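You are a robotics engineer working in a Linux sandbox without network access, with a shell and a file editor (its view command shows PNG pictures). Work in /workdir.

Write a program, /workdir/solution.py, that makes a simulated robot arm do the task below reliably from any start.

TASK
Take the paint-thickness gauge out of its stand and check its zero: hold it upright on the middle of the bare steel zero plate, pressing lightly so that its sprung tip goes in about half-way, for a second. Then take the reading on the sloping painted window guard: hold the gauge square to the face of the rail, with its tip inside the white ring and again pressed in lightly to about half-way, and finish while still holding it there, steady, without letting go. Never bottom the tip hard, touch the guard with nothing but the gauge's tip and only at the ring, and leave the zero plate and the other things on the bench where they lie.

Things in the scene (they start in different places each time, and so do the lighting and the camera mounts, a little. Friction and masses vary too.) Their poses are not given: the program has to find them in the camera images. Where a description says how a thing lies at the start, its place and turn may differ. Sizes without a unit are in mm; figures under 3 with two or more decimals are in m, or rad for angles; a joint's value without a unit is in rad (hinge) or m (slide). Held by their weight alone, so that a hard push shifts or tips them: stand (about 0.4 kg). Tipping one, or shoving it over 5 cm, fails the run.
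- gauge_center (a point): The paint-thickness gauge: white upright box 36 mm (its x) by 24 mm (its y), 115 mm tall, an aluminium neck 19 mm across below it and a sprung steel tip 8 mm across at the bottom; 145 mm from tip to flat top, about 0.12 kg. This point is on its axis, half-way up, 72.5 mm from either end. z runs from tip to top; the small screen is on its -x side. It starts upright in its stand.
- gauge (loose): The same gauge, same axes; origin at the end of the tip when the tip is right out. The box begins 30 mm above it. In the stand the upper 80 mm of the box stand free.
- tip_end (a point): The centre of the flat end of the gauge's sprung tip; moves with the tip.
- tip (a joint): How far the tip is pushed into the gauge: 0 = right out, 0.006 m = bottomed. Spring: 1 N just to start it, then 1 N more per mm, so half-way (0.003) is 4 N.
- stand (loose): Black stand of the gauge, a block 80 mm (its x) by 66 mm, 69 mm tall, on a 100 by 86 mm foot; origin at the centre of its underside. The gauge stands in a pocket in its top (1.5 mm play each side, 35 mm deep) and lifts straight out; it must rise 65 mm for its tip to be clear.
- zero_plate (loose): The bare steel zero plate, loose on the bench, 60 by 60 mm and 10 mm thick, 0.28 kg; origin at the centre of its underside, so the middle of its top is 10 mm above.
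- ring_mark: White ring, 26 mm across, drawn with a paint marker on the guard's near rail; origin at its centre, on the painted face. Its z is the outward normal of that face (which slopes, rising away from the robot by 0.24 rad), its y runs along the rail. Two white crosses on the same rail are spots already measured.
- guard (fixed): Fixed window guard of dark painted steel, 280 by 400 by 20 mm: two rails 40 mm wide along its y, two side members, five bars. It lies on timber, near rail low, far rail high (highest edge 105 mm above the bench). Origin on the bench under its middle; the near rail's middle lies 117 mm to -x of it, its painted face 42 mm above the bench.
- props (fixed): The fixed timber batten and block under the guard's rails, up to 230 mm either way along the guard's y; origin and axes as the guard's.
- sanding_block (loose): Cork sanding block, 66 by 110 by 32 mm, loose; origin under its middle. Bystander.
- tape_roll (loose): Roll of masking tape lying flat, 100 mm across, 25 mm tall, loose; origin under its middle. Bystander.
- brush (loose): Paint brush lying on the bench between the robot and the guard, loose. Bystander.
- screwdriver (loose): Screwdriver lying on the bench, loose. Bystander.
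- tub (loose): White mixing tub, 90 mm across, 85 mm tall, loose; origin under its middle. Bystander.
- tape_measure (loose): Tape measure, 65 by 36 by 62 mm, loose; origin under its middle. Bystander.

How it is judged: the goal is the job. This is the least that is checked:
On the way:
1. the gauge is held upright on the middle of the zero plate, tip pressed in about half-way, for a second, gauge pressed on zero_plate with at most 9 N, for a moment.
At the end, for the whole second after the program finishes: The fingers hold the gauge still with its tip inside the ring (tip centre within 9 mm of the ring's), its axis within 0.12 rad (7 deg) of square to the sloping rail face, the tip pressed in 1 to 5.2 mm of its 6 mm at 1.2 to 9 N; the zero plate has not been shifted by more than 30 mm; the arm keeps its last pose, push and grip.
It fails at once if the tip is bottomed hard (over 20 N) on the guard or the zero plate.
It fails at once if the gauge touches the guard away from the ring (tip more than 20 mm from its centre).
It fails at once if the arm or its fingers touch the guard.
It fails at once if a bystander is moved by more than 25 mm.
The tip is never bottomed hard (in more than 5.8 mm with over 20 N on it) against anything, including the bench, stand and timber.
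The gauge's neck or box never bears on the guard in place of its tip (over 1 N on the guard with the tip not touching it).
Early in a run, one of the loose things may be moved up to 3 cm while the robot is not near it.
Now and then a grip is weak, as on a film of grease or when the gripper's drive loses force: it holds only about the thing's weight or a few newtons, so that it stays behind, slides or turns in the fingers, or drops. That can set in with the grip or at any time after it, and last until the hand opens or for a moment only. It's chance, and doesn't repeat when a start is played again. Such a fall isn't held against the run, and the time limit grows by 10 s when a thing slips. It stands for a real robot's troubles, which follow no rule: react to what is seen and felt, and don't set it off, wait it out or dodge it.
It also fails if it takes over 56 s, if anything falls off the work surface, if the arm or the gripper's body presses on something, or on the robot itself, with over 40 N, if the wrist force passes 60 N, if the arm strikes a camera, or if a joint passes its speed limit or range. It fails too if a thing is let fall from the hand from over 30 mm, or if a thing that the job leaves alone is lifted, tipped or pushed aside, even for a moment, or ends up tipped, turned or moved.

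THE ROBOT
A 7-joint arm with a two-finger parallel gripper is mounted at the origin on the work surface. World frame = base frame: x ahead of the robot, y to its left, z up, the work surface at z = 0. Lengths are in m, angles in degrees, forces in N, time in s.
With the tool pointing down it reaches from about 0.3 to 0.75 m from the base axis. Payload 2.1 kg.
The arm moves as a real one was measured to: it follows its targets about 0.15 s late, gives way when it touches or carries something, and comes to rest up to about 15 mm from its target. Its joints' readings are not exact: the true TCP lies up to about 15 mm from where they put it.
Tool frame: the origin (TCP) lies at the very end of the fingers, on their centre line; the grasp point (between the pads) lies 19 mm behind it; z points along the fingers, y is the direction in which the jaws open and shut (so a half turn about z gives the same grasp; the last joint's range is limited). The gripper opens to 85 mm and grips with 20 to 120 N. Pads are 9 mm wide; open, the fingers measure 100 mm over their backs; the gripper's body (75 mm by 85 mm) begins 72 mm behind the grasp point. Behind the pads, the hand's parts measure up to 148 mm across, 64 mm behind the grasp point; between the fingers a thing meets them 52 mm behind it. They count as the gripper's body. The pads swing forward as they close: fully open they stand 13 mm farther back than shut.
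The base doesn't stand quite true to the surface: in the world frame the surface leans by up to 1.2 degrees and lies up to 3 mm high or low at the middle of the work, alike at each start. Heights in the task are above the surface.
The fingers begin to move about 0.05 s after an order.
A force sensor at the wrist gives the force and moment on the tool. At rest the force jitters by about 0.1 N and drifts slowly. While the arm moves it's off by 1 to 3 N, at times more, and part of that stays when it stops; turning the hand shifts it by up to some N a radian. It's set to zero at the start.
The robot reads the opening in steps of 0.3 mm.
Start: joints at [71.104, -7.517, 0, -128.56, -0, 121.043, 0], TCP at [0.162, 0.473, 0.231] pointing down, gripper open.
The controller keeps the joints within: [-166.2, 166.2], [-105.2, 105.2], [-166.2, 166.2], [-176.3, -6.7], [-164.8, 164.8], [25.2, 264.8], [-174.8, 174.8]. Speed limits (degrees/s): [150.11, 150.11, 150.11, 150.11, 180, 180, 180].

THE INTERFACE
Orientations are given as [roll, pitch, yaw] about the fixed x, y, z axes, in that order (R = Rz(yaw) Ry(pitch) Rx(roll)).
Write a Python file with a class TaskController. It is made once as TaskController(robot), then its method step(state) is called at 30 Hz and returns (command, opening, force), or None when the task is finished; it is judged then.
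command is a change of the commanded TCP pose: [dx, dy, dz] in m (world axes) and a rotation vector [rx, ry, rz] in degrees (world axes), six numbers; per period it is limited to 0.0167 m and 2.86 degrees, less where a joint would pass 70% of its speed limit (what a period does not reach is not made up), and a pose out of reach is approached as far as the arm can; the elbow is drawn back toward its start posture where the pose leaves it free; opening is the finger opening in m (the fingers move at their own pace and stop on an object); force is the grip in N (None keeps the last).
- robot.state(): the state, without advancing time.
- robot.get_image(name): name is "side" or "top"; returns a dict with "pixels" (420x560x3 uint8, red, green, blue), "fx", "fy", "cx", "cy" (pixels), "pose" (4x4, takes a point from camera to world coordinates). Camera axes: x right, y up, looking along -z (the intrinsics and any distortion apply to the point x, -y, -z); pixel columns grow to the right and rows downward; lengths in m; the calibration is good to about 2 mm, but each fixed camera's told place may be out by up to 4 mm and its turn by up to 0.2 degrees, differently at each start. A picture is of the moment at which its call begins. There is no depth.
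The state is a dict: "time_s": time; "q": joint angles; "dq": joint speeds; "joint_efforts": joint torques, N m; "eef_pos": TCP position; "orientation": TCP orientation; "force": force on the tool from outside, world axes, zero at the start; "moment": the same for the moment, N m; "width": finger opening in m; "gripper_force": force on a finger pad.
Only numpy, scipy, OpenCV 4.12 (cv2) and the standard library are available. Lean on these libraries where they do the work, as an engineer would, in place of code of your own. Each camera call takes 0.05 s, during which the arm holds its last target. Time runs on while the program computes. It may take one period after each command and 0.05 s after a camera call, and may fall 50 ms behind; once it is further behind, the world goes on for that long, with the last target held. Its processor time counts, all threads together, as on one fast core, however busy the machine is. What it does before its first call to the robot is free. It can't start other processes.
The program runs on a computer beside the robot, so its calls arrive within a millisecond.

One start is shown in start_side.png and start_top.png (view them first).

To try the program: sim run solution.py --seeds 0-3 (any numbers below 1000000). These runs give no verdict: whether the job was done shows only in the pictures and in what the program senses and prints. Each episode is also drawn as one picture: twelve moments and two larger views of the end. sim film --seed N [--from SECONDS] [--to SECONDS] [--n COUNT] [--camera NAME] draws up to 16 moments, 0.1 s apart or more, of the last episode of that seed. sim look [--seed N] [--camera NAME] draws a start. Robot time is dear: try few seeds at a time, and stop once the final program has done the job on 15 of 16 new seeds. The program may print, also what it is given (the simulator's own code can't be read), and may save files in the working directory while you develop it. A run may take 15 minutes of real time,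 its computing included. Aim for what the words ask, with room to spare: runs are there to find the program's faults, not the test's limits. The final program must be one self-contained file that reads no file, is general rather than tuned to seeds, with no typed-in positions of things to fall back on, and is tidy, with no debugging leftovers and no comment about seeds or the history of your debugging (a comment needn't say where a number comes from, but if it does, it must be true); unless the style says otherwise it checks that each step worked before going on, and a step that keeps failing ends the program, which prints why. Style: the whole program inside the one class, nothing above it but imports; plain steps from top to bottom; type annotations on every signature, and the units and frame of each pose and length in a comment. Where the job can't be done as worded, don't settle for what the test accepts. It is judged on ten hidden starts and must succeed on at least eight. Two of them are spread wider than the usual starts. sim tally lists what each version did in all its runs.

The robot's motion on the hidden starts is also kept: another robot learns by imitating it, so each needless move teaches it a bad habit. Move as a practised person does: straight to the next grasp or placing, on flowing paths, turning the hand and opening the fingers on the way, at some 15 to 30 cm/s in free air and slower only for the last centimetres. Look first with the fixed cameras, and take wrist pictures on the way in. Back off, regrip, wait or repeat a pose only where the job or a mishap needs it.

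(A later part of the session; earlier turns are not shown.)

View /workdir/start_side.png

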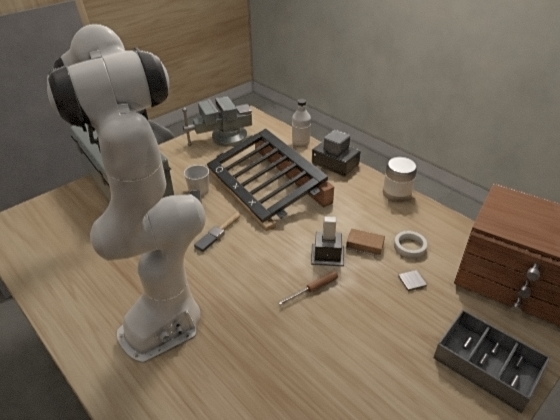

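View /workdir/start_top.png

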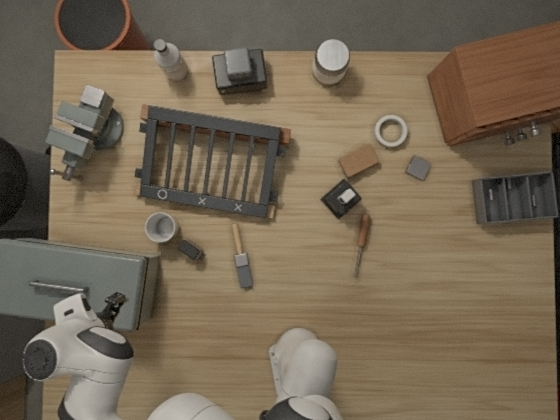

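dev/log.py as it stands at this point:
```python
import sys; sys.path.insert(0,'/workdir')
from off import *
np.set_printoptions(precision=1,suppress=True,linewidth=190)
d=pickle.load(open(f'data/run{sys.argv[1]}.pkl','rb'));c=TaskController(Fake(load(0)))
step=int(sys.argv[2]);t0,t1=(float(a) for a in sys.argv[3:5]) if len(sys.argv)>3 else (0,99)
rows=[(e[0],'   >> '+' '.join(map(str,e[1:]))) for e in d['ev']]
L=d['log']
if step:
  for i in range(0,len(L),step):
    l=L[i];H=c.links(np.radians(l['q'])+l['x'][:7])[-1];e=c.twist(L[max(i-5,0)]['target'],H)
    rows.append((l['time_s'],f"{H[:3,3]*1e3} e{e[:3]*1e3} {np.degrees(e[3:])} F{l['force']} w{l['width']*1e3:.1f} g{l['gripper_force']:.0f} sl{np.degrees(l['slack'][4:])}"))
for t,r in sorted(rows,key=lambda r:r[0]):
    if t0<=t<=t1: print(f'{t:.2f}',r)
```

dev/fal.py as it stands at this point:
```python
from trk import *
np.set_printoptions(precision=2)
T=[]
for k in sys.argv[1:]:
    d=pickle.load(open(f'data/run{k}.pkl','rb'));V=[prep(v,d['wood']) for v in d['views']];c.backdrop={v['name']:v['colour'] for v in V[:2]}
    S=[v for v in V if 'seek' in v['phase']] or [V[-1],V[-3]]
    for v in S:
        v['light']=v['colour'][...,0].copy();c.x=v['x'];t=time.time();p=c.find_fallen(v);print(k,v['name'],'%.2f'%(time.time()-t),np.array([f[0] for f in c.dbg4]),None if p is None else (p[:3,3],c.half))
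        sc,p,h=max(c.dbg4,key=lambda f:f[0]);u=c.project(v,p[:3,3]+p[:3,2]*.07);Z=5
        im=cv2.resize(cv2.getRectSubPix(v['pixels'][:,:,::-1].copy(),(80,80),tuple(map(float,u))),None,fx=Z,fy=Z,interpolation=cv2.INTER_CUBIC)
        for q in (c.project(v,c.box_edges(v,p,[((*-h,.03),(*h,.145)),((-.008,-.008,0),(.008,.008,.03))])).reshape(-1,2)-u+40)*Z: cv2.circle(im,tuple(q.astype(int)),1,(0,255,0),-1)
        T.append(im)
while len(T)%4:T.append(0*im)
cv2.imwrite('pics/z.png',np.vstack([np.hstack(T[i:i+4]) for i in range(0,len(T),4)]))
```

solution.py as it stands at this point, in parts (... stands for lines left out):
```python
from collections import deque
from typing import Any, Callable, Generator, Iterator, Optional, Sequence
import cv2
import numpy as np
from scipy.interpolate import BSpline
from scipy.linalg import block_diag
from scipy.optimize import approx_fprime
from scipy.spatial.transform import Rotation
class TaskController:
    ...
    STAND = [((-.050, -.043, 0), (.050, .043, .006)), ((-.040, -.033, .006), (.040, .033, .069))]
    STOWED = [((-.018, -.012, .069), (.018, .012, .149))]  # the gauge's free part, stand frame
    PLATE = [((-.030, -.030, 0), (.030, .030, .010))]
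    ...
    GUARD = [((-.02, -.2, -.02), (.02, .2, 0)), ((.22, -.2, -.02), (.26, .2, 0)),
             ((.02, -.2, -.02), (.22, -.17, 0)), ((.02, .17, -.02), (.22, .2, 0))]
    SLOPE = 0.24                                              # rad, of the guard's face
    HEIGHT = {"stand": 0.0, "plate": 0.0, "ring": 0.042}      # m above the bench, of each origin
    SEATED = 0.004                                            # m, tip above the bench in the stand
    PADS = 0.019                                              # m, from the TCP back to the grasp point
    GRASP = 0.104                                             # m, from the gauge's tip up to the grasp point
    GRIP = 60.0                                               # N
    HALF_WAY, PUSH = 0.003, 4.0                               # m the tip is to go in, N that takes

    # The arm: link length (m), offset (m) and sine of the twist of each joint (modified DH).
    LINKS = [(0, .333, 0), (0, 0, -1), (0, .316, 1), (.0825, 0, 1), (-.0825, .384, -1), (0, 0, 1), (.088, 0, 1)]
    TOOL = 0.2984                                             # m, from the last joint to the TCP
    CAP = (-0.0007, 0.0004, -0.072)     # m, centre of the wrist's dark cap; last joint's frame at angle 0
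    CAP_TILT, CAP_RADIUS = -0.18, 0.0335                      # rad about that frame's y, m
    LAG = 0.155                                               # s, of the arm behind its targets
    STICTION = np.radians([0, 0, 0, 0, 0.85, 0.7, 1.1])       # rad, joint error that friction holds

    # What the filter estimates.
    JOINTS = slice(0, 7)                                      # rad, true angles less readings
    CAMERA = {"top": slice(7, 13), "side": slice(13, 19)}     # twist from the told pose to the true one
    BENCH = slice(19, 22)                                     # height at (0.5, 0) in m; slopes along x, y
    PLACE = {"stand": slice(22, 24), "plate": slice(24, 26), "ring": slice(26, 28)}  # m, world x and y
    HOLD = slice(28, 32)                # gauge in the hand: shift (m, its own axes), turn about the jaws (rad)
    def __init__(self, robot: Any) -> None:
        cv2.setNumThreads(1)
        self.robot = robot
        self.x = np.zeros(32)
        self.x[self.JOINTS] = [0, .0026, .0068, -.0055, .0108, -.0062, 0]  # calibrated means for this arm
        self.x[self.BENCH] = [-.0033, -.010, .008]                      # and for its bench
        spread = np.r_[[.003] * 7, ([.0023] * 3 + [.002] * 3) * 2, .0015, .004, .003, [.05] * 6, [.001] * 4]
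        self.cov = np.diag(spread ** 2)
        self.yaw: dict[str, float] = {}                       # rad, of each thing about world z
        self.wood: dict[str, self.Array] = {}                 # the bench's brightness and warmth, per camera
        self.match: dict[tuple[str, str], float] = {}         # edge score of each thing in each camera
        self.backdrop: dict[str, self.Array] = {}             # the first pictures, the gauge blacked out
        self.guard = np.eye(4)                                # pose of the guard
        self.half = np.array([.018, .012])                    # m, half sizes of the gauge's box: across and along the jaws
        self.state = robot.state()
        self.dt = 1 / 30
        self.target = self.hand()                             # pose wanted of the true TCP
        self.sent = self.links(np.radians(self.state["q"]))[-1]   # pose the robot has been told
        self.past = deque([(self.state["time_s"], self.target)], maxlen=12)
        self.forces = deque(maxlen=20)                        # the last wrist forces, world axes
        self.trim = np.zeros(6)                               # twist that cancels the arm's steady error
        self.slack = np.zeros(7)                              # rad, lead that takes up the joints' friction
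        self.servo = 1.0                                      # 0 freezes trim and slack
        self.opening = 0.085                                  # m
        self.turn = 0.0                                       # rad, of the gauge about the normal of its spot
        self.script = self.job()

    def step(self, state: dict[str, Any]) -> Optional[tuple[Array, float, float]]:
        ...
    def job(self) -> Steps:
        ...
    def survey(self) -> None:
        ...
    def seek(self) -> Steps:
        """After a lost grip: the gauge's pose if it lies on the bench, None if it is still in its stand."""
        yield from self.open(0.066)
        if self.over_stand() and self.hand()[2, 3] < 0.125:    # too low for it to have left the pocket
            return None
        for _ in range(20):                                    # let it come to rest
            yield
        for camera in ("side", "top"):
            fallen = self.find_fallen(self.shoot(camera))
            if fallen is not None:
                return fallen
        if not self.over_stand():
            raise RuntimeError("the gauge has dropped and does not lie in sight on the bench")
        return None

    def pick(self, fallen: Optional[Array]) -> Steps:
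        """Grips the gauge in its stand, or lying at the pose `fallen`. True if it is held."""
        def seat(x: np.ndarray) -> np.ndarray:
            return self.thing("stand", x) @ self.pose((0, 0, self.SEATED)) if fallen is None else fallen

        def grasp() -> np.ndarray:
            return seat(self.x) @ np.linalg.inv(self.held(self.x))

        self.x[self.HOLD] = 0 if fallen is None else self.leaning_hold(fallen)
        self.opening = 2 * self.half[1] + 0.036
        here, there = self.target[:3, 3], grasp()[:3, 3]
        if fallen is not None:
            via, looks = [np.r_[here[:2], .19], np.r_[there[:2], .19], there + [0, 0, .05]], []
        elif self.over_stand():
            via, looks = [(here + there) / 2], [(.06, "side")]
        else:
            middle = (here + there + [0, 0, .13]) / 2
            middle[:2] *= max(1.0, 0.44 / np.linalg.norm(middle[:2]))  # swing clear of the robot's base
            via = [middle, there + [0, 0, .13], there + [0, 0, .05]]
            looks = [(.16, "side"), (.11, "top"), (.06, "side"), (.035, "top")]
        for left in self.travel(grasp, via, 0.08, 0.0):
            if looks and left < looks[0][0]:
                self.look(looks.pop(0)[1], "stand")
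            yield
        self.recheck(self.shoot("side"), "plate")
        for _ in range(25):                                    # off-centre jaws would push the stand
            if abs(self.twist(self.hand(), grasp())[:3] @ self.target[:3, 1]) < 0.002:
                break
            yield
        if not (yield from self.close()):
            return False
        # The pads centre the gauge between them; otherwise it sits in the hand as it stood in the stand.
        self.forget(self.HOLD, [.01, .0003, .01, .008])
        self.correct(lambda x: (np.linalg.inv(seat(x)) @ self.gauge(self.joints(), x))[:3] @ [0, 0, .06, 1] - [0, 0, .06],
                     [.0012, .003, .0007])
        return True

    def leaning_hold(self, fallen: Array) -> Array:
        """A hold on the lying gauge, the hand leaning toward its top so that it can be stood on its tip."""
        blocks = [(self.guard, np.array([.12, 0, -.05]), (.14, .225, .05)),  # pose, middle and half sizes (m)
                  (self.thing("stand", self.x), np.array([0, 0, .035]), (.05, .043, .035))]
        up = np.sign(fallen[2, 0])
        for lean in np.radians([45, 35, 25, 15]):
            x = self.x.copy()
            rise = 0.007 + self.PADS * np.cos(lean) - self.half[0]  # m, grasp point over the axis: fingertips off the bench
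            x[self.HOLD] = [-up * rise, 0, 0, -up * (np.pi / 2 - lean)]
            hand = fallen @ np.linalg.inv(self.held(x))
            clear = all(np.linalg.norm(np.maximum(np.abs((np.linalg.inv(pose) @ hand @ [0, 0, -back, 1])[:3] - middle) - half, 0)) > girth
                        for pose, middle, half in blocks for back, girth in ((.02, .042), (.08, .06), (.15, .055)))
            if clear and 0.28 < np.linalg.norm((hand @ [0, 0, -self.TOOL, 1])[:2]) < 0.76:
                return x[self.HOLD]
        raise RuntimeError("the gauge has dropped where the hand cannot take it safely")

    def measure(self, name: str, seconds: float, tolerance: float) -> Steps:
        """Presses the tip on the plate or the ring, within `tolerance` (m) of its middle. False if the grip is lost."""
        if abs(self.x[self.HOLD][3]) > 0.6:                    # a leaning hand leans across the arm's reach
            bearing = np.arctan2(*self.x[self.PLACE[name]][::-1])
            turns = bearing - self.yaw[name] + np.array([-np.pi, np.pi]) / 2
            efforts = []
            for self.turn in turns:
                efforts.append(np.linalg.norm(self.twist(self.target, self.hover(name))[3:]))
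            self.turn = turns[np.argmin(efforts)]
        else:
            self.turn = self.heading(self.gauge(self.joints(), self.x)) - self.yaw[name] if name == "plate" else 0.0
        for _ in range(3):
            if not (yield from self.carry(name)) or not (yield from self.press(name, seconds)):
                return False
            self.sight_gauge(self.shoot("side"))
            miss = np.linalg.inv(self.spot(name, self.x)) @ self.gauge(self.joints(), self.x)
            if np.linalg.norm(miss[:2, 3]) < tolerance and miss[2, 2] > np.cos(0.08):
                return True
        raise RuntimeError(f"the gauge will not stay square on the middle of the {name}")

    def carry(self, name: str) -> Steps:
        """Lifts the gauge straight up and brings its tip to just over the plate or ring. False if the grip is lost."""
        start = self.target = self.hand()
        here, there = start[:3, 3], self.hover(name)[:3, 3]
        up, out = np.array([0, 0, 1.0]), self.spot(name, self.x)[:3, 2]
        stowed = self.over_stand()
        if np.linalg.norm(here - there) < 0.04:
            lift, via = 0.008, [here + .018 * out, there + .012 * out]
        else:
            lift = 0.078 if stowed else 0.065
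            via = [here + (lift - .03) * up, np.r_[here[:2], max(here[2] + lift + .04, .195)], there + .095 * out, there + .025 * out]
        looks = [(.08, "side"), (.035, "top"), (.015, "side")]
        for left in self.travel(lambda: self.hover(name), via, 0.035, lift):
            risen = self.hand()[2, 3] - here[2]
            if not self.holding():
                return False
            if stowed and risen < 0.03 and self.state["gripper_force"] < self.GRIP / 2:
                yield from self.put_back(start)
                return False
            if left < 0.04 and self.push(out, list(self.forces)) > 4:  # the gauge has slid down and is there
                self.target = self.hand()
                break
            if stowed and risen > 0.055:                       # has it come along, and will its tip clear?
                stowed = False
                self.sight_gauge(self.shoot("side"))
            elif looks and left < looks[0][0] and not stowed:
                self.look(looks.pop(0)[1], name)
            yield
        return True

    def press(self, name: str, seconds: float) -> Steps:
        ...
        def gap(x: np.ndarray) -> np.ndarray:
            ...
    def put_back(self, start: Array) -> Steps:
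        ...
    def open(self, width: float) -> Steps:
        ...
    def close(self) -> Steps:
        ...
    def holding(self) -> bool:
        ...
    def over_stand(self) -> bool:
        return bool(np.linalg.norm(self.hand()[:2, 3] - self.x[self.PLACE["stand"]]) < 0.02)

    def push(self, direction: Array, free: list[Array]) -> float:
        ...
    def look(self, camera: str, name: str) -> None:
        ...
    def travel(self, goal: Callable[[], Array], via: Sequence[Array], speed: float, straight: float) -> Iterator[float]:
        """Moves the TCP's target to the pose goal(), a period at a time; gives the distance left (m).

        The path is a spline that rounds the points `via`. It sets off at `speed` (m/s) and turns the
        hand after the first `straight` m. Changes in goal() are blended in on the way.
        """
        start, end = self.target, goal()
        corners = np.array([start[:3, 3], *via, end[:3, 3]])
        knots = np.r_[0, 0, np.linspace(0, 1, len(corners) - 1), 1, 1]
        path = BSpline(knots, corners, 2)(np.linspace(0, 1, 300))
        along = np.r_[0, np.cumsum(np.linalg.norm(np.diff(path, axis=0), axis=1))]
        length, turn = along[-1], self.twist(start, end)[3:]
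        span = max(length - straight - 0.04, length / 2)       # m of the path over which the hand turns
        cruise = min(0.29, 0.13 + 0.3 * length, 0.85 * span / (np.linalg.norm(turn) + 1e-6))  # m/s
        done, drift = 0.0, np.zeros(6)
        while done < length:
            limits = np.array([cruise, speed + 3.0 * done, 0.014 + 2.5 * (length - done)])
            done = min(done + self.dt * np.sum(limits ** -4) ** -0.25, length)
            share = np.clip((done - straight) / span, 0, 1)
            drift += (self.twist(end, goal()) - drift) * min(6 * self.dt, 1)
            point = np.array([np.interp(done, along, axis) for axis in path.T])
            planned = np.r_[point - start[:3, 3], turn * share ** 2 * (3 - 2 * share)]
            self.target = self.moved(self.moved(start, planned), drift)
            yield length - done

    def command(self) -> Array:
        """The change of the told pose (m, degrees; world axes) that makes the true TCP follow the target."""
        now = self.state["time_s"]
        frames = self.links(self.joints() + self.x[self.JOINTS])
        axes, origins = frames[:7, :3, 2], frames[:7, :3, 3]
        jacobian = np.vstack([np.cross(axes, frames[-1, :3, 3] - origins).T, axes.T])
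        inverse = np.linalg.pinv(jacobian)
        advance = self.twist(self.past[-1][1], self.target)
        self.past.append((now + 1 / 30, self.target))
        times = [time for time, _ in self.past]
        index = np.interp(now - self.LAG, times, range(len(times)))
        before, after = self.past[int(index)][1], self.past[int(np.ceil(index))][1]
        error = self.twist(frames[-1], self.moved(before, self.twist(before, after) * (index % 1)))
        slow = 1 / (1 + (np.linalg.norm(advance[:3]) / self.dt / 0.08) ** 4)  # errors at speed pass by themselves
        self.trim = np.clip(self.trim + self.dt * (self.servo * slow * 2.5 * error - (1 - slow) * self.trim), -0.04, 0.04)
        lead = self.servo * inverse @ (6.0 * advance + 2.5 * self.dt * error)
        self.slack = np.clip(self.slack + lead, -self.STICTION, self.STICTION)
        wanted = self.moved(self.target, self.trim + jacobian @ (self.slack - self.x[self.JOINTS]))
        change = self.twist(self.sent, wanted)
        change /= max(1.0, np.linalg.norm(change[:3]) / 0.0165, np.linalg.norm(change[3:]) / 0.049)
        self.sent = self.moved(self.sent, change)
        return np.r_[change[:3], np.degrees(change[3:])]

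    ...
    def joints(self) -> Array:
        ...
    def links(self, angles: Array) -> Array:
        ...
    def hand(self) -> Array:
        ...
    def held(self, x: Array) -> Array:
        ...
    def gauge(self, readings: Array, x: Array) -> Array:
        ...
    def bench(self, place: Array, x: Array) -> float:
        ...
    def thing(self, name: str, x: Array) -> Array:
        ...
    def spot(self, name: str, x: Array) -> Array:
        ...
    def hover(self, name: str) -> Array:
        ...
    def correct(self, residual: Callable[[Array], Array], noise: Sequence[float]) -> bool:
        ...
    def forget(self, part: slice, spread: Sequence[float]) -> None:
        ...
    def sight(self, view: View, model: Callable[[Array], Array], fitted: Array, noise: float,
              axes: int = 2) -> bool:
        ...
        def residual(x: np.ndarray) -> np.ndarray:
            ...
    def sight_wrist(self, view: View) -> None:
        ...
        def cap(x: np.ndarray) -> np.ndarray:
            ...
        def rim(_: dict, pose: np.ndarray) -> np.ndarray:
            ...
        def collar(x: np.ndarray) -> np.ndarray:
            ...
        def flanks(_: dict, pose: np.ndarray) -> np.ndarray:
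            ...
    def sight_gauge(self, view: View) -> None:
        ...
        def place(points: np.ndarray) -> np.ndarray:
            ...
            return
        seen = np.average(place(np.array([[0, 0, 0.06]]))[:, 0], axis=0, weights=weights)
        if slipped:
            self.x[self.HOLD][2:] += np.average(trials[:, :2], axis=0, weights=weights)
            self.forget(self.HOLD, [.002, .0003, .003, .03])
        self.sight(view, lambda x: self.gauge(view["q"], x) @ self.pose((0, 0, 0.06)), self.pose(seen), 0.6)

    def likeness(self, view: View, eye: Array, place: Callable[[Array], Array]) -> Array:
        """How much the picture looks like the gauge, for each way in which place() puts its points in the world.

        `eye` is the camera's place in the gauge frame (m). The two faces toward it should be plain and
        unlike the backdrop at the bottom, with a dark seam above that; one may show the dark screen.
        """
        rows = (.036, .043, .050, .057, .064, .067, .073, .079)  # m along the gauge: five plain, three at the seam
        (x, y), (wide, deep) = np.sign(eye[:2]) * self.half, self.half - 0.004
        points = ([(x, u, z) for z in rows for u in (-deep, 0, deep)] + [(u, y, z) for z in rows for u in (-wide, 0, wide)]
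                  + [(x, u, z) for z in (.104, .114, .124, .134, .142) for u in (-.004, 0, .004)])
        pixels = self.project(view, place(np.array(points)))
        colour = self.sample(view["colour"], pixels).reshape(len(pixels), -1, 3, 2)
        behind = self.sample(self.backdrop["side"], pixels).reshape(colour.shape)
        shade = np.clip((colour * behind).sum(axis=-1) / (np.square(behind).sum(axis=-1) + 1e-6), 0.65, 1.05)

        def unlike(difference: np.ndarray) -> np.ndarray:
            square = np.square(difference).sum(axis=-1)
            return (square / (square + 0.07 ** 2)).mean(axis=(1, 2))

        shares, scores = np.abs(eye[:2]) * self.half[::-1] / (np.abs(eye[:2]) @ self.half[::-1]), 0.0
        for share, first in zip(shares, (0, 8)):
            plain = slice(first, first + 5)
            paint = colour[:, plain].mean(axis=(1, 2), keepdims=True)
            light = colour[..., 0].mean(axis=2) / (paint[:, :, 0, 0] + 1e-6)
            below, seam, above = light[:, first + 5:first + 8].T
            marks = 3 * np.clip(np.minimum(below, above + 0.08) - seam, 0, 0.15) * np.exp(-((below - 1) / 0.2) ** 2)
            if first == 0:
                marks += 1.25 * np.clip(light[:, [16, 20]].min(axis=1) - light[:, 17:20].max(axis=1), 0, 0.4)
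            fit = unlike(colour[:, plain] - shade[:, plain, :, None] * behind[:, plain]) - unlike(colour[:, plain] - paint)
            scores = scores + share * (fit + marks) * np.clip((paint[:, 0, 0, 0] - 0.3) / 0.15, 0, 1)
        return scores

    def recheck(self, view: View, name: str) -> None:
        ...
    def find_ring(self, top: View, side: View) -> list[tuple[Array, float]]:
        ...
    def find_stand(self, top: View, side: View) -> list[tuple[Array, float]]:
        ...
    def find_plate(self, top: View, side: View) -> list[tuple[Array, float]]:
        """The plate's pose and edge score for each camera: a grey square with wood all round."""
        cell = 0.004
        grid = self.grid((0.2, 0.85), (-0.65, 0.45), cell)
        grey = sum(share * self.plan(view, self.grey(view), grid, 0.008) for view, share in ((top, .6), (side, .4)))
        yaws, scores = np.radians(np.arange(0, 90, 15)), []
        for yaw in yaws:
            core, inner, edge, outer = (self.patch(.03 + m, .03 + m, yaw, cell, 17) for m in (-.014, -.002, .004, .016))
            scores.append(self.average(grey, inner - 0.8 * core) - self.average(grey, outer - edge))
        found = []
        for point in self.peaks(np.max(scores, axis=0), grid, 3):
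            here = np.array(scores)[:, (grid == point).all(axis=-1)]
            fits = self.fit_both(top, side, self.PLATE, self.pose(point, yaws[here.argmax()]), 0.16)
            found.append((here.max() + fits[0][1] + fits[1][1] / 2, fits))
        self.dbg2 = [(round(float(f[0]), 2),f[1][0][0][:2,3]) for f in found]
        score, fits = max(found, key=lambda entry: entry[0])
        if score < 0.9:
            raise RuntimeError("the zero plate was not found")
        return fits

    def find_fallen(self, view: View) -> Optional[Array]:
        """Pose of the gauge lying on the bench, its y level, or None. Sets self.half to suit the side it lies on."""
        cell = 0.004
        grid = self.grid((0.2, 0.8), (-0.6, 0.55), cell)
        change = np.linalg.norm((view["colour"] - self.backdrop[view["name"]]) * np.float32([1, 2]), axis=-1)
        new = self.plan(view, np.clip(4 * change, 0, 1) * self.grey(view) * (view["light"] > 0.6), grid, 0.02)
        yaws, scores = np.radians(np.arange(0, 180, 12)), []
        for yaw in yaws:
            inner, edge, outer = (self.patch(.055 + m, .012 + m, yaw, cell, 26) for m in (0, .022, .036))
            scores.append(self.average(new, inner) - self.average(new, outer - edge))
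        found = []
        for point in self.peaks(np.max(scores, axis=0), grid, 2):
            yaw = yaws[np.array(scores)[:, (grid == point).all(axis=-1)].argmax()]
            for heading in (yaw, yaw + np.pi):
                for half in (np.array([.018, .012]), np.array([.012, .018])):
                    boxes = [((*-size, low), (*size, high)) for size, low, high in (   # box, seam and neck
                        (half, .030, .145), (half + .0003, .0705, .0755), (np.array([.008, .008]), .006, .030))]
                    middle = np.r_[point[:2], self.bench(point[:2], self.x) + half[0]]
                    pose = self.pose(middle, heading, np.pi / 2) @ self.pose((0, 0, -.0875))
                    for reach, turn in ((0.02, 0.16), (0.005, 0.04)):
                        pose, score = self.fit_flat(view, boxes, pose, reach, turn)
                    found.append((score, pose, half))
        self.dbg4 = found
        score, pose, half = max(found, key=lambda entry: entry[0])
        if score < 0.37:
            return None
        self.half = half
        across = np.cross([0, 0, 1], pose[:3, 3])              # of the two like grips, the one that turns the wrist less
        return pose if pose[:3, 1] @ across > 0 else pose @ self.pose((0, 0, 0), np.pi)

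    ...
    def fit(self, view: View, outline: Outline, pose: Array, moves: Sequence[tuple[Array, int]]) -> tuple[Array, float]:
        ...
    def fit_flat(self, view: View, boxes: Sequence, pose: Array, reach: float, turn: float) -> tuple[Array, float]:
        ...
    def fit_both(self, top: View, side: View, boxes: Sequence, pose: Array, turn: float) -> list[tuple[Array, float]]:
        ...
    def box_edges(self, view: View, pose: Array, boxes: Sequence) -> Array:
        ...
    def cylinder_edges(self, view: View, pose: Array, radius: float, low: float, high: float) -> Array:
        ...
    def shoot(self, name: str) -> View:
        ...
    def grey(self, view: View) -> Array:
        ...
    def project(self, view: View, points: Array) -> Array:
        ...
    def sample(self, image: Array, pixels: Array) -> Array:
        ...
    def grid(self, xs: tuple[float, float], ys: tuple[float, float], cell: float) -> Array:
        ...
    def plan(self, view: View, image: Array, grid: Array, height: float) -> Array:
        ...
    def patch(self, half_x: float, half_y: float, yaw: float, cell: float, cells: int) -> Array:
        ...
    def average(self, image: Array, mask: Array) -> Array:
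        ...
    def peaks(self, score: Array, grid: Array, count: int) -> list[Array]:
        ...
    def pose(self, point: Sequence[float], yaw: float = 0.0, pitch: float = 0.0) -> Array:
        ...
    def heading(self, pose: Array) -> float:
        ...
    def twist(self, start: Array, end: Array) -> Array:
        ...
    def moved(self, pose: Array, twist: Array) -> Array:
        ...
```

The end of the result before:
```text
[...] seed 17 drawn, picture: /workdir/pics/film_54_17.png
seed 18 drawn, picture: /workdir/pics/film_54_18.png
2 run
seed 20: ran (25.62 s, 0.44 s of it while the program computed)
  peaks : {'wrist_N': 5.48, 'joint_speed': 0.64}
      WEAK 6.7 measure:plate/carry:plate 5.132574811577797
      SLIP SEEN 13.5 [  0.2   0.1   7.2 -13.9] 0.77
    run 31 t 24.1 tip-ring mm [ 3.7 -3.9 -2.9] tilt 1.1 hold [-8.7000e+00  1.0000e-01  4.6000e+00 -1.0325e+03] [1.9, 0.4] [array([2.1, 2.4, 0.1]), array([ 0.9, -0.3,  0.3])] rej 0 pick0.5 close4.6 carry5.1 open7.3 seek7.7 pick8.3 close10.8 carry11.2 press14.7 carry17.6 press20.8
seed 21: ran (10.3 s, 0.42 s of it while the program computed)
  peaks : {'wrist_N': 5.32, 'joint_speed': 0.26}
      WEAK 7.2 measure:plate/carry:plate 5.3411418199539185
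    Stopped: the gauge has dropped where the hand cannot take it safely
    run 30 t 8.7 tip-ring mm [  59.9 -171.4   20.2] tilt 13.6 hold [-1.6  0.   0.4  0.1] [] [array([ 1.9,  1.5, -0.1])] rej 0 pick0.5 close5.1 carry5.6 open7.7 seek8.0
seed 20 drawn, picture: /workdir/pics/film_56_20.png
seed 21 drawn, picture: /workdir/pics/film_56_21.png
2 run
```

```bash
cd /workdir; python3 dev/fal.py 28 29 30 31; sim film --seed 20 --from 7 --to 25 --n 12; python3 dev/log.py 29 5 14 22 | grep -v 'rim\|flanks'| cut -c1-100
```

View /workdir/pics/z.png

View /workdir/pics/film_56_20.png

```text
28 side 0.14 [0.4  0.37 0.31 0.28 0.26 0.3  0.36 0.42] (array([0.34, 0.19, 0.01]), array([0.01, 0.02]))
29 side 0.14 [0.43 0.49 0.29 0.38 0.22 0.26 0.24 0.23] (array([ 0.42, -0.27,  0.01]), array([0.01, 0.02]))
30 side 0.14 [0.34 0.39 0.32 0.34 0.33 0.21 0.32 0.24] (array([ 0.46, -0.14,  0.01]), array([0.01, 0.02]))
31 side 0.15 [0.36 0.36 0.37 0.46 0.23 0.21 0.23 0.23] (array([ 0.45, -0.46,  0.01]), array([0.01, 0.02]))
picture: /workdir/pics/part_0_20.png
14.06    >> fit side fit_flat.<lambda> 0.43 [-2.4  3.4] 7.3
14.06    >> fit side fit_flat.<lambda> 0.43 [-0.   0.6] 0.5
14.06    >> fit side fit_flat.<lambda> 0.5 [-1.7  6.5] 6.7
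14.06    >> fit side fit_flat.<lambda> 0.49 [ 0. -0.] 0.0
14.06    >> fit side fit_flat.<lambda> 0.29 [24.3  2.4] 9.3
14.06    >> fit side fit_flat.<lambda> 0.29 [-0.3 -0.1] 0.8
14.06    >> fit side fit_flat.<lambda> 0.38 [-2. -7.] 7.2
14.06    >> fit side fit_flat.<lambda> 0.38 [0.1 0.1] 0.1
14.06    >> fit side fit_flat.<lambda> 0.21 [-24.8  -0.6] 8.4
14.06    >> fit side fit_flat.<lambda> 0.22 [5.3 1.1] 2.3
14.06    >> fit side fit_flat.<lambda> 0.26 [  1.7 -12.9] 4.7
14.06    >> fit side fit_flat.<lambda> 0.26 [-1.   0.1] 1.7
14.06    >> fit side fit_flat.<lambda> 0.22 [10.6  5.2] 9.9
14.06    >> fit side fit_flat.<lambda> 0.24 [1.4 1.6] 2.4
14.06    >> fit side fit_flat.<lambda> 0.23 [ 0.8 16.9] 10.1
14.06    >> fit side fit_flat.<lambda> 0.23 [-2.9  0.8] 1.8
14.06    >> PHASE pick
14.24 [ 435.1 -146.4  209.2] e[-0.8  0.3  0.3] [ 0.  -0.4  0.1] F[ 0.6 -0.3 -0. ] w65.9 g0 sl[ 0.8  
14.41 [ 432.5 -147.2  205.6] e[0.7 2.3 6.5] [ 0.2 -0.2 -0. ] F[0.2 0.4 1.5] w72.0 g0 sl[ 0.   0.7 -1
14.57 [ 419.1 -157.   189.9] e[ 4.4  3.9 -1.9] [ 1.   0.5 -0. ] F[0.9 1.2 0. ] w72.0 g0 sl[-0.8  0.7
14.74 [ 399.2 -176.7  181.8] e[ 9.   0.6 -8.1] [1.4 1.4 0.5] F[-0.8 -0.9 -2.5] w72.0 g0 sl[-0.8  0.7
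14.91 [ 372.7 -195.1  175.8] e[ 8.3 -0.5 -3.4] [1.9 1.8 0.6] F[ 0.9 -1.5 -0.8] w72.0 g0 sl[-0.8  0.7
15.07 [ 350.6 -202.6  149.7] e[-0.2  1.1  0.2] [1.9 1.8 0.8] F[ 0.4 -2.4  0.3] w72.0 g0 sl[-0.8  0.7
15.24 [ 341.8 -200.3  119.1] e[-6.7  5.   3.4] [1.2 1.4 1. ] F[ 0.   0.6 -1. ] w72.0 g0 sl[-0.8  0.7
15.41 [ 340.2 -199.9   92.4] e[-8.3  5.3  9. ] [0.1 1.2 0.9] F[-0.1  0.1 -1.3] w72.0 g0 sl[-0.8  0.7
15.57 [ 341.5 -200.1   69.5] e[-7.   5.1 13.6] [0.1 1.5 1.1] F[ 2.  -0.4 -1.2] w72.0 g0 sl[ 0.8  0.7
15.74 [ 339.7 -200.8   53.1] e[-8.8  4.4 17.3] [ 0.3  1.2 -0.1] F[ 2.  -0.3 -1.3] w72.0 g0 sl[ 0.8  
15.91 [ 341.6 -207.    47.6] e[-6.8 -1.8 25.2] [-0.6  0.9 -0.2] F[-0.2 -0.7  0.7] w72.0 g0 sl[ 0.8  
16.07 [ 353.4 -212.6   50.3] e[ 5.  -7.4 36.7] [-1.7 -0.8  0.3] F[1.1 0.1 1.1] w72.0 g0 sl[ 0.8  0.7
16.24 [ 353.8 -207.    33.2] e[ 5.4 -1.7 25.3] [-0.2 -1.   0.6] F[ 1.7 -0.3 -0.1] w72.0 g0 sl[ 0.8  
16.38    >> fit side fit_flat.<lambda> 0.53 [ 0.7 -0.1] 0.6
16.38    >> PHASE pick/close
16.46 [ 346.3 -201.7    3.8] e[-2.2  3.6 -0.4] [ 1.6 -0.2  0.2] F[ 0.6  0.5 -0.6] w72.0 g0 sl[ 0.8  
16.62 [ 343. -204.   -4.] e[-5.5  1.2 -7.1] [ 0.9  0.  -0.5] F[-12.2   7.1  21. ] w52.8 g11 sl[ 0.8 
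16.79 [ 343.6 -206.9   -1.8] e[-4.9 -1.6 -4.9] [-0.3  0.  -0.5] F[-8.9  2.6 16.3] w36.0 g18 sl[ 0.8 
16.82    >> correct True [-4.2 -4.5  2. ]
16.82    >> PHASE measure:ring/carry:ring
16.96 [ 346.4 -206.5   -1.2] e[-2.  -1.3 -4.3] [-0.6  0.  -0.2] F[-5.4  0.2  8.4] w34.0 g62 sl[ 0.8 
17.12 [ 346.4 -206.8   -1.1] e[ 1.6 -0.1 -7. ] [ 0.1 -0.1 -0.4] F[-1.1 -0.8  2.6] w34.0 g60 sl[ 0.8 
17.29 [ 349.5 -203.8    1.9] e[  4.6   2.8 -15.4] [ 1.3  0.  -0.7] F[ 0.1 -0.2 -3. ] w34.0 g59 sl[ 0
17.46 [ 365.  -201.    22.2] e[ 20.1   5.7 -13.5] [ 2.5 -1.5 -0.9] F[ 0.7 -0.3 -3.5] w34.0 g59 sl[ 0
17.62 [ 374.4 -203.4   44.4] e[ 29.5   3.2 -19.8] [ 2.7 -2.5  0.1] F[ 2.6  1.1 -1.5] w34.0 g59 sl[-0
17.79 [ 355.2 -208.1   51.6] e[ 10.3  -1.5 -51.9] [ 1.4 -0.5  0.2] F[-0.9  0.9 -2.1] w34.0 g59 sl[-0
17.96 [ 351.4 -210.6   73.2] e[  4.4 -13.7 -73.6] [-1.2 -0.2 -0.1] F[ 0.  -1.6 -3.9] w34.0 g59 sl[ 0
18.12 [ 365.9 -184.   117.4] e[ 11.3 -22.3 -59.6] [-3.3 -0.9  0.6] F[2.2 0.9 3.6] w34.0 g59 sl[ 0.8 
18.29 [ 369.9 -134.9  152.1] e[  5.9 -16.6 -42.5] [-4.7 -1.8  0.5] F[-0.8 -2.7  1.7] w34.0 g59 sl[ 0
18.46 [371.1 -86.4 168. ] e[ -2.8 -13.8 -37.7] [-5.7 -2.7 -0.1] F[ 0.8 -1.1 -2. ] w34.0 g59 sl[ 0.8 
18.62 [378.5 -39.9 177.2] e[ -5.6 -13.7 -35.7] [-6.1 -3.3 -0.3] F[ 1.7 -0.1 -0. ] w34.0 g59 sl[ 0.8 
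18.79 [389.1   6.8 180.1] e[ -5.1 -13.7 -37.7] [-5.8 -3.1 -0.4] F[-0.5  0.1 -1.6] w34.0 g59 sl[ 0.8 
18.96 [400.3  53.9 180.8] e[ -4.2 -13.  -40.6] [-5.4 -2.5 -0.4] F[ 0.1  0.5 -1.2] w34.0 g59 sl[ 0.8 
19.12 [411.4 100.7 182. ] e[ -3.7 -11.7 -41.1] [-4.8 -1.9 -0.3] F[ 2.8 -1.8 -2.4] w34.0 g59 sl[ 0.8 
19.29    >> gauge [ -6.7   0.   -2.7 -65. ] 0.66
19.29 [422.1 143.  181.3] e[ -3.7 -12.3 -40.4] [-4.3 -1.3 -0.4] F[ 3.7  0.2 -3.9] w34.0 g59 sl[0.8 0
19.51 [435.3 182.  175.8] e[ -1.   -8.6 -37.6] [-3.1 -0.7 -0.2] F[ 2.1  0.7 -0.6] w34.0 g59 sl[ 0.8 
19.73 [442.4 192.5 149.1] e[ -1.8  -8.2 -34.6] [-2.7 -0.4  0.1] F[ 1.5 -0.1 -1.9] w34.0 g59 sl[ 0.8 
19.82    >> gauge [ -5.7   0.1  -3.3 -65. ] 0.84
19.94 [448.8 194.8 135.9] e[  0.1  -6.8 -27.9] [-1.6 -0.1 -0. ] F[-0.7  0.2  2.1] w34.0 g59 sl[ 0.8 
20.11 [454.6 196.8 138.6] e[  3.5  -5.7 -14.2] [-1.2 -0.5 -0.3] F[0.1 0.1 1.9] w34.0 g59 sl[ 0.8  0.
20.27 [456.5 199.8 140.7] e[ 4.3 -3.2 -7.2] [-1.  -0.7 -0.3] F[ 0.2  0.3 -0. ] w34.0 g59 sl[ 0.8  0.
20.34    >> PHASE measure:ring/press:ring
20.44 [456.2 201.2 141. ] e[ 3.3 -1.9 -3.7] [-1.  -0.7 -0.2] F[ 0.4  0.1 -0.5] w34.0 g59 sl[ 0.8  0.
20.61 [455.7 202.2 140.7] e[ 2.1 -1.1 -1.4] [-0.9 -0.7 -0.1] F[ 0.5  0.1 -0.1] w34.0 g59 sl[ 0.8  0.
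20.77 [455.  202.9 140. ] e[ 0.9 -0.4  0.4] [-0.9 -0.6  0. ] F[0.8 0.2 0.7] w34.0 g59 sl[ 0.8  0.7 -
20.94 [454.4 203.4 138.6] e[-0.4  0.1  1.7] [-0.8 -0.4  0. ] F[-0.2  0.2  1.8] w34.0 g59 sl[ 0.8  0.
21.11 [454.5 203.7 137.4] e[-0.9  0.3  3. ] [-0.7 -0.2 -0. ] F[ 0.3 -0.4  2.5] w34.0 g59 sl[ 0.8  0.
21.27 [454.8 203.9 136.5] e[-1.   0.4  4. ] [-0.6 -0.1 -0. ] F[-0.3 -0.4  4.1] w34.0 g59 sl[ 0.8  0.
21.44 [454.9 204.2 136.5] e[-0.6  0.7  2.8] [-0.6 -0.1  0. ] F[-1.  -0.9  3.8] w34.0 g59 sl[ 0.8  0.
21.61 [454.9 204.3 136.7] e[-0.5  0.9  2.5] [-0.6 -0.1  0. ] F[-0.6 -0.5  3.6] w34.0 g59 sl[ 0.8  0.
21.77 [454.9 204.3 136.7] e[-0.5  0.9  2.4] [-0.6 -0.1  0. ] F[-0.6 -0.7  3.4] w34.0 g59 sl[ 0.8  0.
21.94 [454.9 204.4 136.7] e[-0.5  1.   2.4] [-0.6 -0.1  0. ] F[-0.5 -0.5  3.8] w34.0 g59 sl[ 0.8  0.
```

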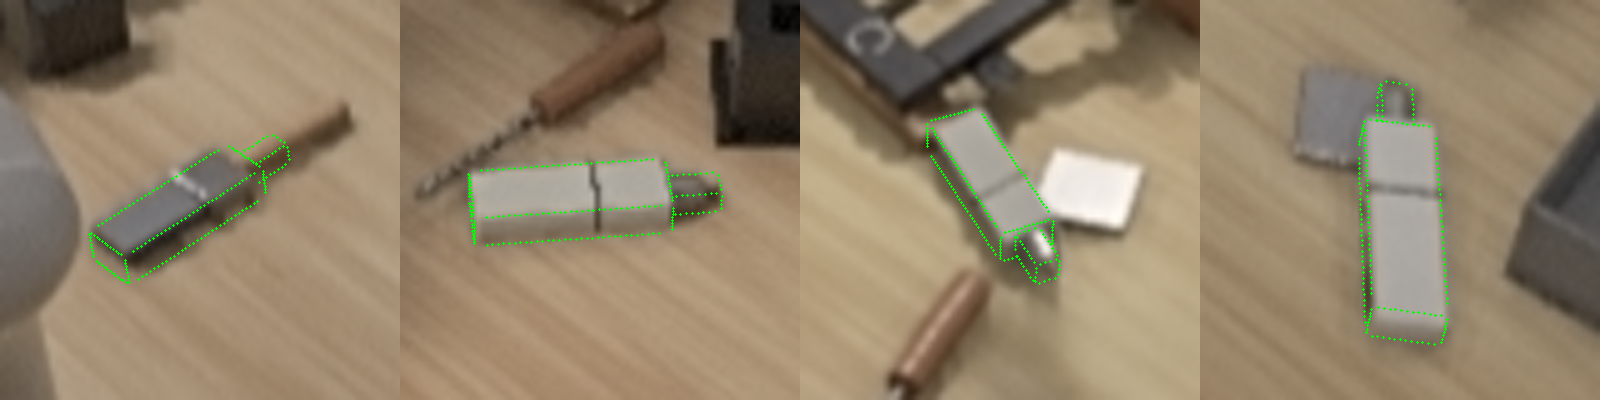

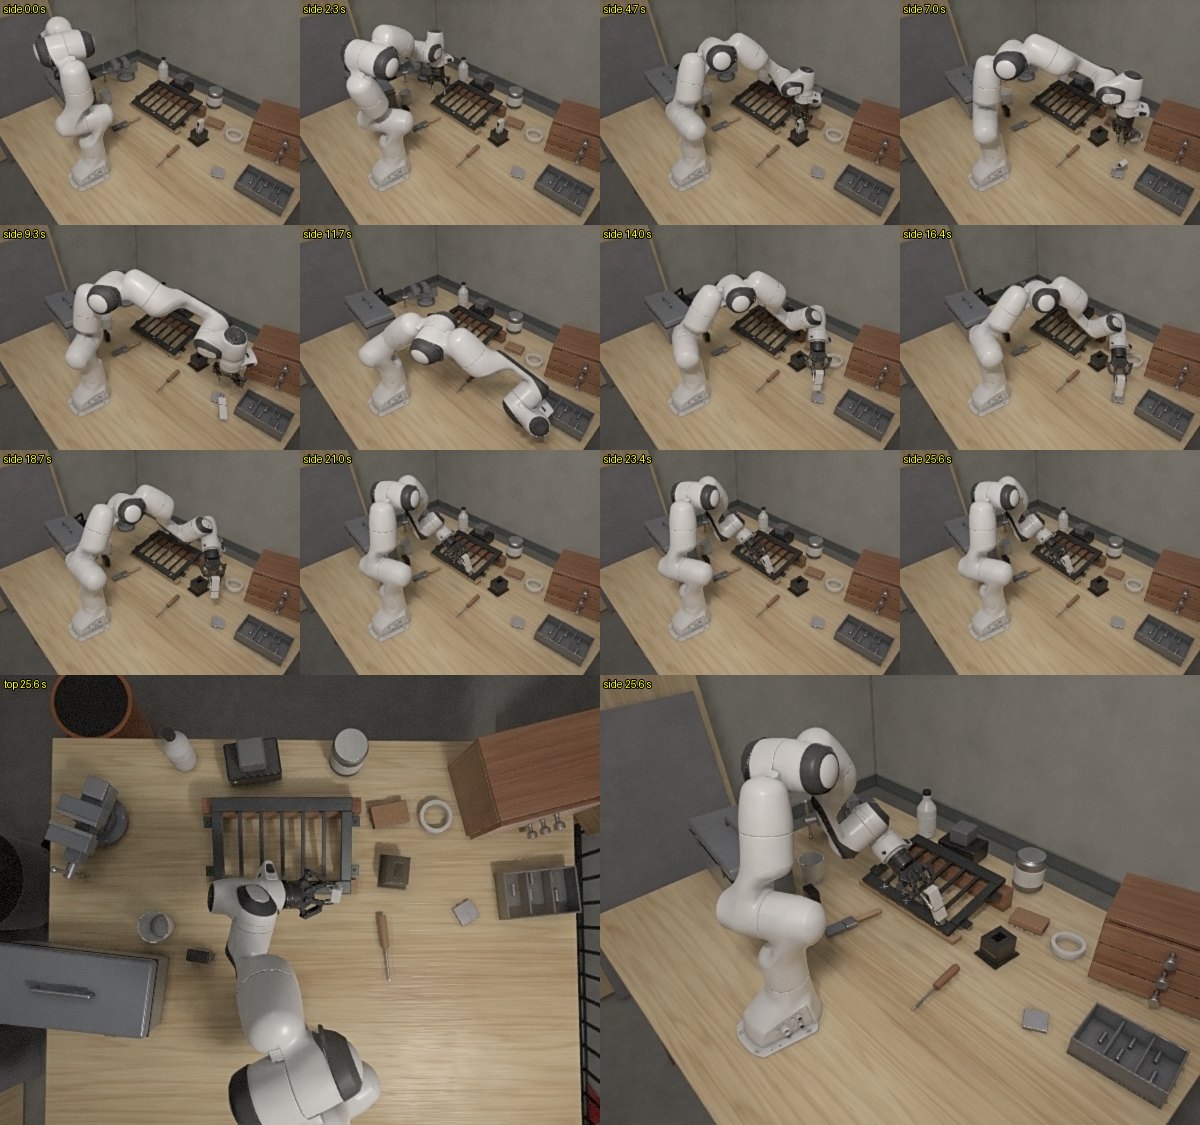

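```bash
cd /workdir; python3 - <<'E'
s=open('solution.py').read()
def rep(a,b):
    global s
    assert a in s,a
    s=s.replace(a,b)
rep('''            yaw = yaws[np.array(scores)[:, (grid == point).all(axis=-1)].argmax()]
''','''            here = np.array(scores)[:, (grid == point).all(axis=-1)]
            yaw = yaws[here.argmax()]
''')
rep("found.append((score, pose, half))","found.append((score * (here.max() > 0.15), pose, half)); self.dbg5 = here.max() if len(found) < 2 else self.dbg5")
rep("[45, 35, 25, 15]","[45, 35, 25, 15, 8]");rep("0.28 < np.linalg","0.33 < np.linalg")
rep("0.85 * span / (np.linalg.norm(turn) + 1e-6))","0.85 * span / (np.linalg.norm(turn * [1.7, 1.7, 1]) + 1e-6))")
rep('''        wanted = self.moved(self.target''','''        excess = error - np.clip(error, -self.USUAL_ERROR, self.USUAL_ERROR)  # motion the controller has cut short
        self.sent = self.moved(self.sent, -3.0 * self.dt * excess)
        wanted = self.moved(self.target''')
rep("    STICTION =","    USUAL_ERROR = np.repeat([0.022, 0.06], 3)                 # twist; the arm follows more closely than this\n    STICTION =")
rep('''            if abs(self.twist(self.hand(), grasp())[:3] @ self.target[:3, 1]) < 0.002:
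''','''            miss = self.twist(self.hand(), grasp())[:3]
            if abs(miss @ self.target[:3, 1]) < 0.002 and np.linalg.norm(miss) < 0.007:
''')
rep('''        yield from self.open(0.066)
''','''        self.target = self.hand()
        yield from self.open(0.066)
''')
rep('self.PLACE["stand"]]) < 0.02)','self.PLACE["stand"]]) < 0.05)')
rep('via, looks = [(here + there) / 2], [(.06, "side")]','via, looks = [np.r_[there[:2], here[2]]], [(.06, "side")]')
rep('''            self.sight_gauge(self.shoot("side"))
            miss =''','''            weak = self.state["gripper_force"] < self.GRIP / 2 or self.x[self.HOLD][2] > 0.008
            if weak and name == "plate":                       # a fresh grip, while the gauge stands on its tip
                yield from self.open(2 * self.half[1] + 0.022)
                if not (yield from self.close()):
                    return False
                self.forget(self.HOLD, [.003, .0003, .003, .03])
            self.sight_gauge(self.shoot("side"))
            miss =''')
open('solution.py','w').write(s)
w=open('dev/wrap.txt').read()
w=w.replace("    def likeness","""    def recheck(s,v,n):
        p=s.x[s.PLACE[n]].copy();Base.recheck(s,v,n);d=s.x[s.PLACE[n]]-p
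        if np.linalg.norm(d)>1e-9: print('  MOVED',n,'%.1f'%s.state['time_s'],np.round(d*1e3,1))
    def likeness""")
w=w.replace("        if r is None:\n","""        if r is None and s.after<42:
            s.after+=1;s.log[-1]['phase']='after/press:ring';return np.zeros(6),s.opening,s.GRIP
        if r is None:
""").replace("s.inject={}","s.after=0")
open('dev/wrap.txt','w').write(w)
E
sed -i "s/'%.2f'%(time.time()-t),/'%.2f'%c.dbg5,/" dev/fal.py; python3 dev/fal.py 25 26 27 22 28 29 30 31
python3 - <<'E'
import pickle,numpy as np
for k in range(7,32):
    d=pickle.load(open(f'/workdir/data/run{k}.pkl','rb'))
    print(k,round(d['match']['stand','side'],2),round(d['match']['plate','side'],2),' '.join('%.1f:%.2f/%.0f'%(e[0],e[4],np.linalg.norm(e[5])) for e in d['ev'] if e[1]=='fit' and 'flat' in e[3])[:130])
E
```

```text
25 side 0.87 [0.44 0.38 0.36 0.27 0.25 0.28 0.25 0.28] (array([ 0.51, -0.09,  0.01]), array([0.02, 0.01]))
25 top 0.92 [0.44 0.39 0.37 0.31 0.26 0.26 0.28 0.26] (array([ 0.51, -0.09,  0.01]), array([0.02, 0.01]))
26 side 0.94 [0.36 0.48 0.3  0.37 0.28 0.31 0.29 0.31] (array([ 0.2 , -0.05,  0.01]), array([0.01, 0.02]))
26 top 0.96 [0.42 0.56 0.31 0.45 0.27 0.3  0.3  0.25] (array([ 0.2 , -0.05,  0.01]), array([0.01, 0.02]))
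27 side 0.95 [0.39 0.36 0.32 0.29 0.26 0.22 0.22 0.23] (array([ 0.42, -0.29,  0.01]), array([0.02, 0.01]))
27 top 0.66 [0.34 0.3  0.29 0.24 0.24 0.25 0.22 0.24] None
22 side 0.91 [0.23 0.19 0.21 0.2  0.14 0.13 0.15 0.14] None
22 top 0.74 [0.31 0.31 0.25 0.25 0.21 0.23 0.24 0.22] None
28 side 0.88 [0.4  0.37 0.31 0.28 0.26 0.3  0.36 0.42] (array([0.34, 0.19, 0.01]), array([0.01, 0.02]))
29 side 0.98 [0.43 0.49 0.29 0.38 0.22 0.26 0.24 0.23] (array([ 0.42, -0.27,  0.01]), array([0.01, 0.02]))
30 side 0.97 [0.34 0.39 0.32 0.34 0.33 0.21 0.32 0.24] (array([ 0.46, -0.14,  0.01]), array([0.01, 0.02]))
31 side 0.97 [0.36 0.36 0.37 0.46 0.23 0.21 0.23 0.23] (array([ 0.45, -0.46,  0.01]), array([0.01, 0.02]))
7 0.43 0.62 3.0:0.42/2 3.5:0.43/1 4.4:0.61/1 6.6:0.61/1 7.1:0.61/1 7.3:0.59/2
8 0.47 0.45 3.4:0.48/1 3.8:0.47/1 4.8:0.44/1 6.8:0.44/1 7.3:0.45/1 7.6:0.43/1
9 0.39 0.44 3.0:0.41/0 3.5:0.41/1 4.4:0.44/1 5.7:0.38/1 6.0:0.44/1 8.1:0.45/1 8.6:0.45/1 8.9:0.43/1
10 0.44 0.46 2.9:0.43/0 3.4:0.43/1 4.3:0.45/0 6.5:0.46/1 6.9:0.46/0 7.2:0.43/1
11 0.49 0.49 3.5:0.49/3 3.9:0.49/0 4.9:0.46/0 7.3:0.48/0 7.8:0.49/0 8.1:0.49/1
12 0.48 0.46 3.1:0.47/1 3.5:0.46/1 4.4:0.45/1 6.3:0.45/1 6.8:0.45/1 7.1:0.44/1
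13 0.4 0.45 3.3:0.40/2 3.7:0.40/1 4.7:0.46/1 6.5:0.45/1 7.0:0.46/0 7.3:0.45/1
14 0.46 0.5 3.6:0.46/1 4.0:0.46/0 5.0:0.50/0 7.3:0.49/0 7.8:0.49/0 8.1:0.48/1
15 0.48 0.48 3.4:0.47/3 3.9:0.47/0 4.8:0.45/2 6.9:0.47/1 7.4:0.46/1
16 0.45 0.48 3.7:0.45/1 4.1:0.43/0 5.1:0.48/0 7.3:0.48/0 7.9:0.48/0
17 0.47 0.52 3.2:0.47/2 3.6:0.48/0 4.6:0.53/0 6.5:0.54/1 7.0:0.51/1
18 0.5 0.52 3.3:0.50/2 3.7:0.51/1 4.6:0.51/1 6.9:0.52/0 7.4:0.49/1
19 0.46 0.51 3.3:0.46/2 3.8:0.46/0 4.7:0.48/5 6.9:0.51/5
20 0.47 0.5 3.3:0.47/1 3.7:0.47/1 4.6:0.50/1 6.9:0.50/1 7.5:0.49/1
21 0.43 0.62 3.7:0.43/0 4.2:0.43/0 5.1:0.63/1 7.6:0.63/1 8.2:0.61/1
22 0.38 0.7 3.5:0.37/1 3.9:0.37/1 4.9:0.70/1 7.1:0.70/1 7.6:0.70/1
23 0.47 0.52 3.2:0.47/3 3.6:0.48/0 4.6:0.53/0 6.5:0.54/1 7.0:0.51/1
24 0.46 0.51 3.3:0.47/2 3.8:0.46/0 4.7:0.48/5 6.9:0.48/5 7.4:0.50/0
25 0.48 0.48 3.4:0.47/3 3.9:0.47/0 4.8:0.45/2 6.9:0.47/1 7.4:0.46/1 13.8:0.40/1 14.2:0.40/1 15.2:0.44/1 16.8:0.39/0 16.9:0.46/2 18.5:0.40/0 18.
26 0.45 0.48 3.7:0.45/1 4.1:0.44/0 5.1:0.48/0 7.3:0.47/0 7.9:0.48/0 14.5:0.40/2 14.9:0.39/2 15.9:0.48/0 17.5:0.40/2 17.6:0.48/0 19.3:0.41/2 19.
27 0.5 0.52 3.3:0.50/2 3.7:0.51/1 4.6:0.51/1 6.9:0.52/0 7.4:0.49/1 14.0:0.42/1 14.5:0.41/1 15.5:0.52/1 17.1:0.43/1 17.2:0.52/1 18.9:0.42/1 19.
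28 0.48 0.48 3.5:0.47/3 3.9:0.47/0 4.8:0.45/2 6.8:0.48/1 7.4:0.46/1 13.2:0.40/5 13.2:0.40/0 13.2:0.37/10 13.2:0.37/0 13.2:0.31/15 13.2:0.31/2 1
29 0.5 0.52 3.3:0.50/2 3.7:0.51/1 4.6:0.51/1 6.9:0.52/0 7.4:0.49/1 14.1:0.43/4 14.1:0.43/1 14.1:0.50/7 14.1:0.49/0 14.1:0.29/24 14.1:0.29/0 14
30 0.43 0.62 3.7:0.43/0 4.2:0.43/0 5.1:0.63/1 7.6:0.34/24 8.7:0.34/3 8.7:0.34/0 8.7:0.38/11 8.7:0.39/2 8.7:0.32/19 8.7:0.32/3 8.7:0.34/10 8.7:0
31 0.47 0.5 3.3:0.47/1 3.7:0.47/1 4.6:0.50/1 6.9:0.49/1 8.3:0.35/11 8.3:0.36/0 8.3:0.36/18 8.3:0.36/3 8.3:0.37/10 8.3:0.37/0 8.3:0.45/2 8.3:0.
```

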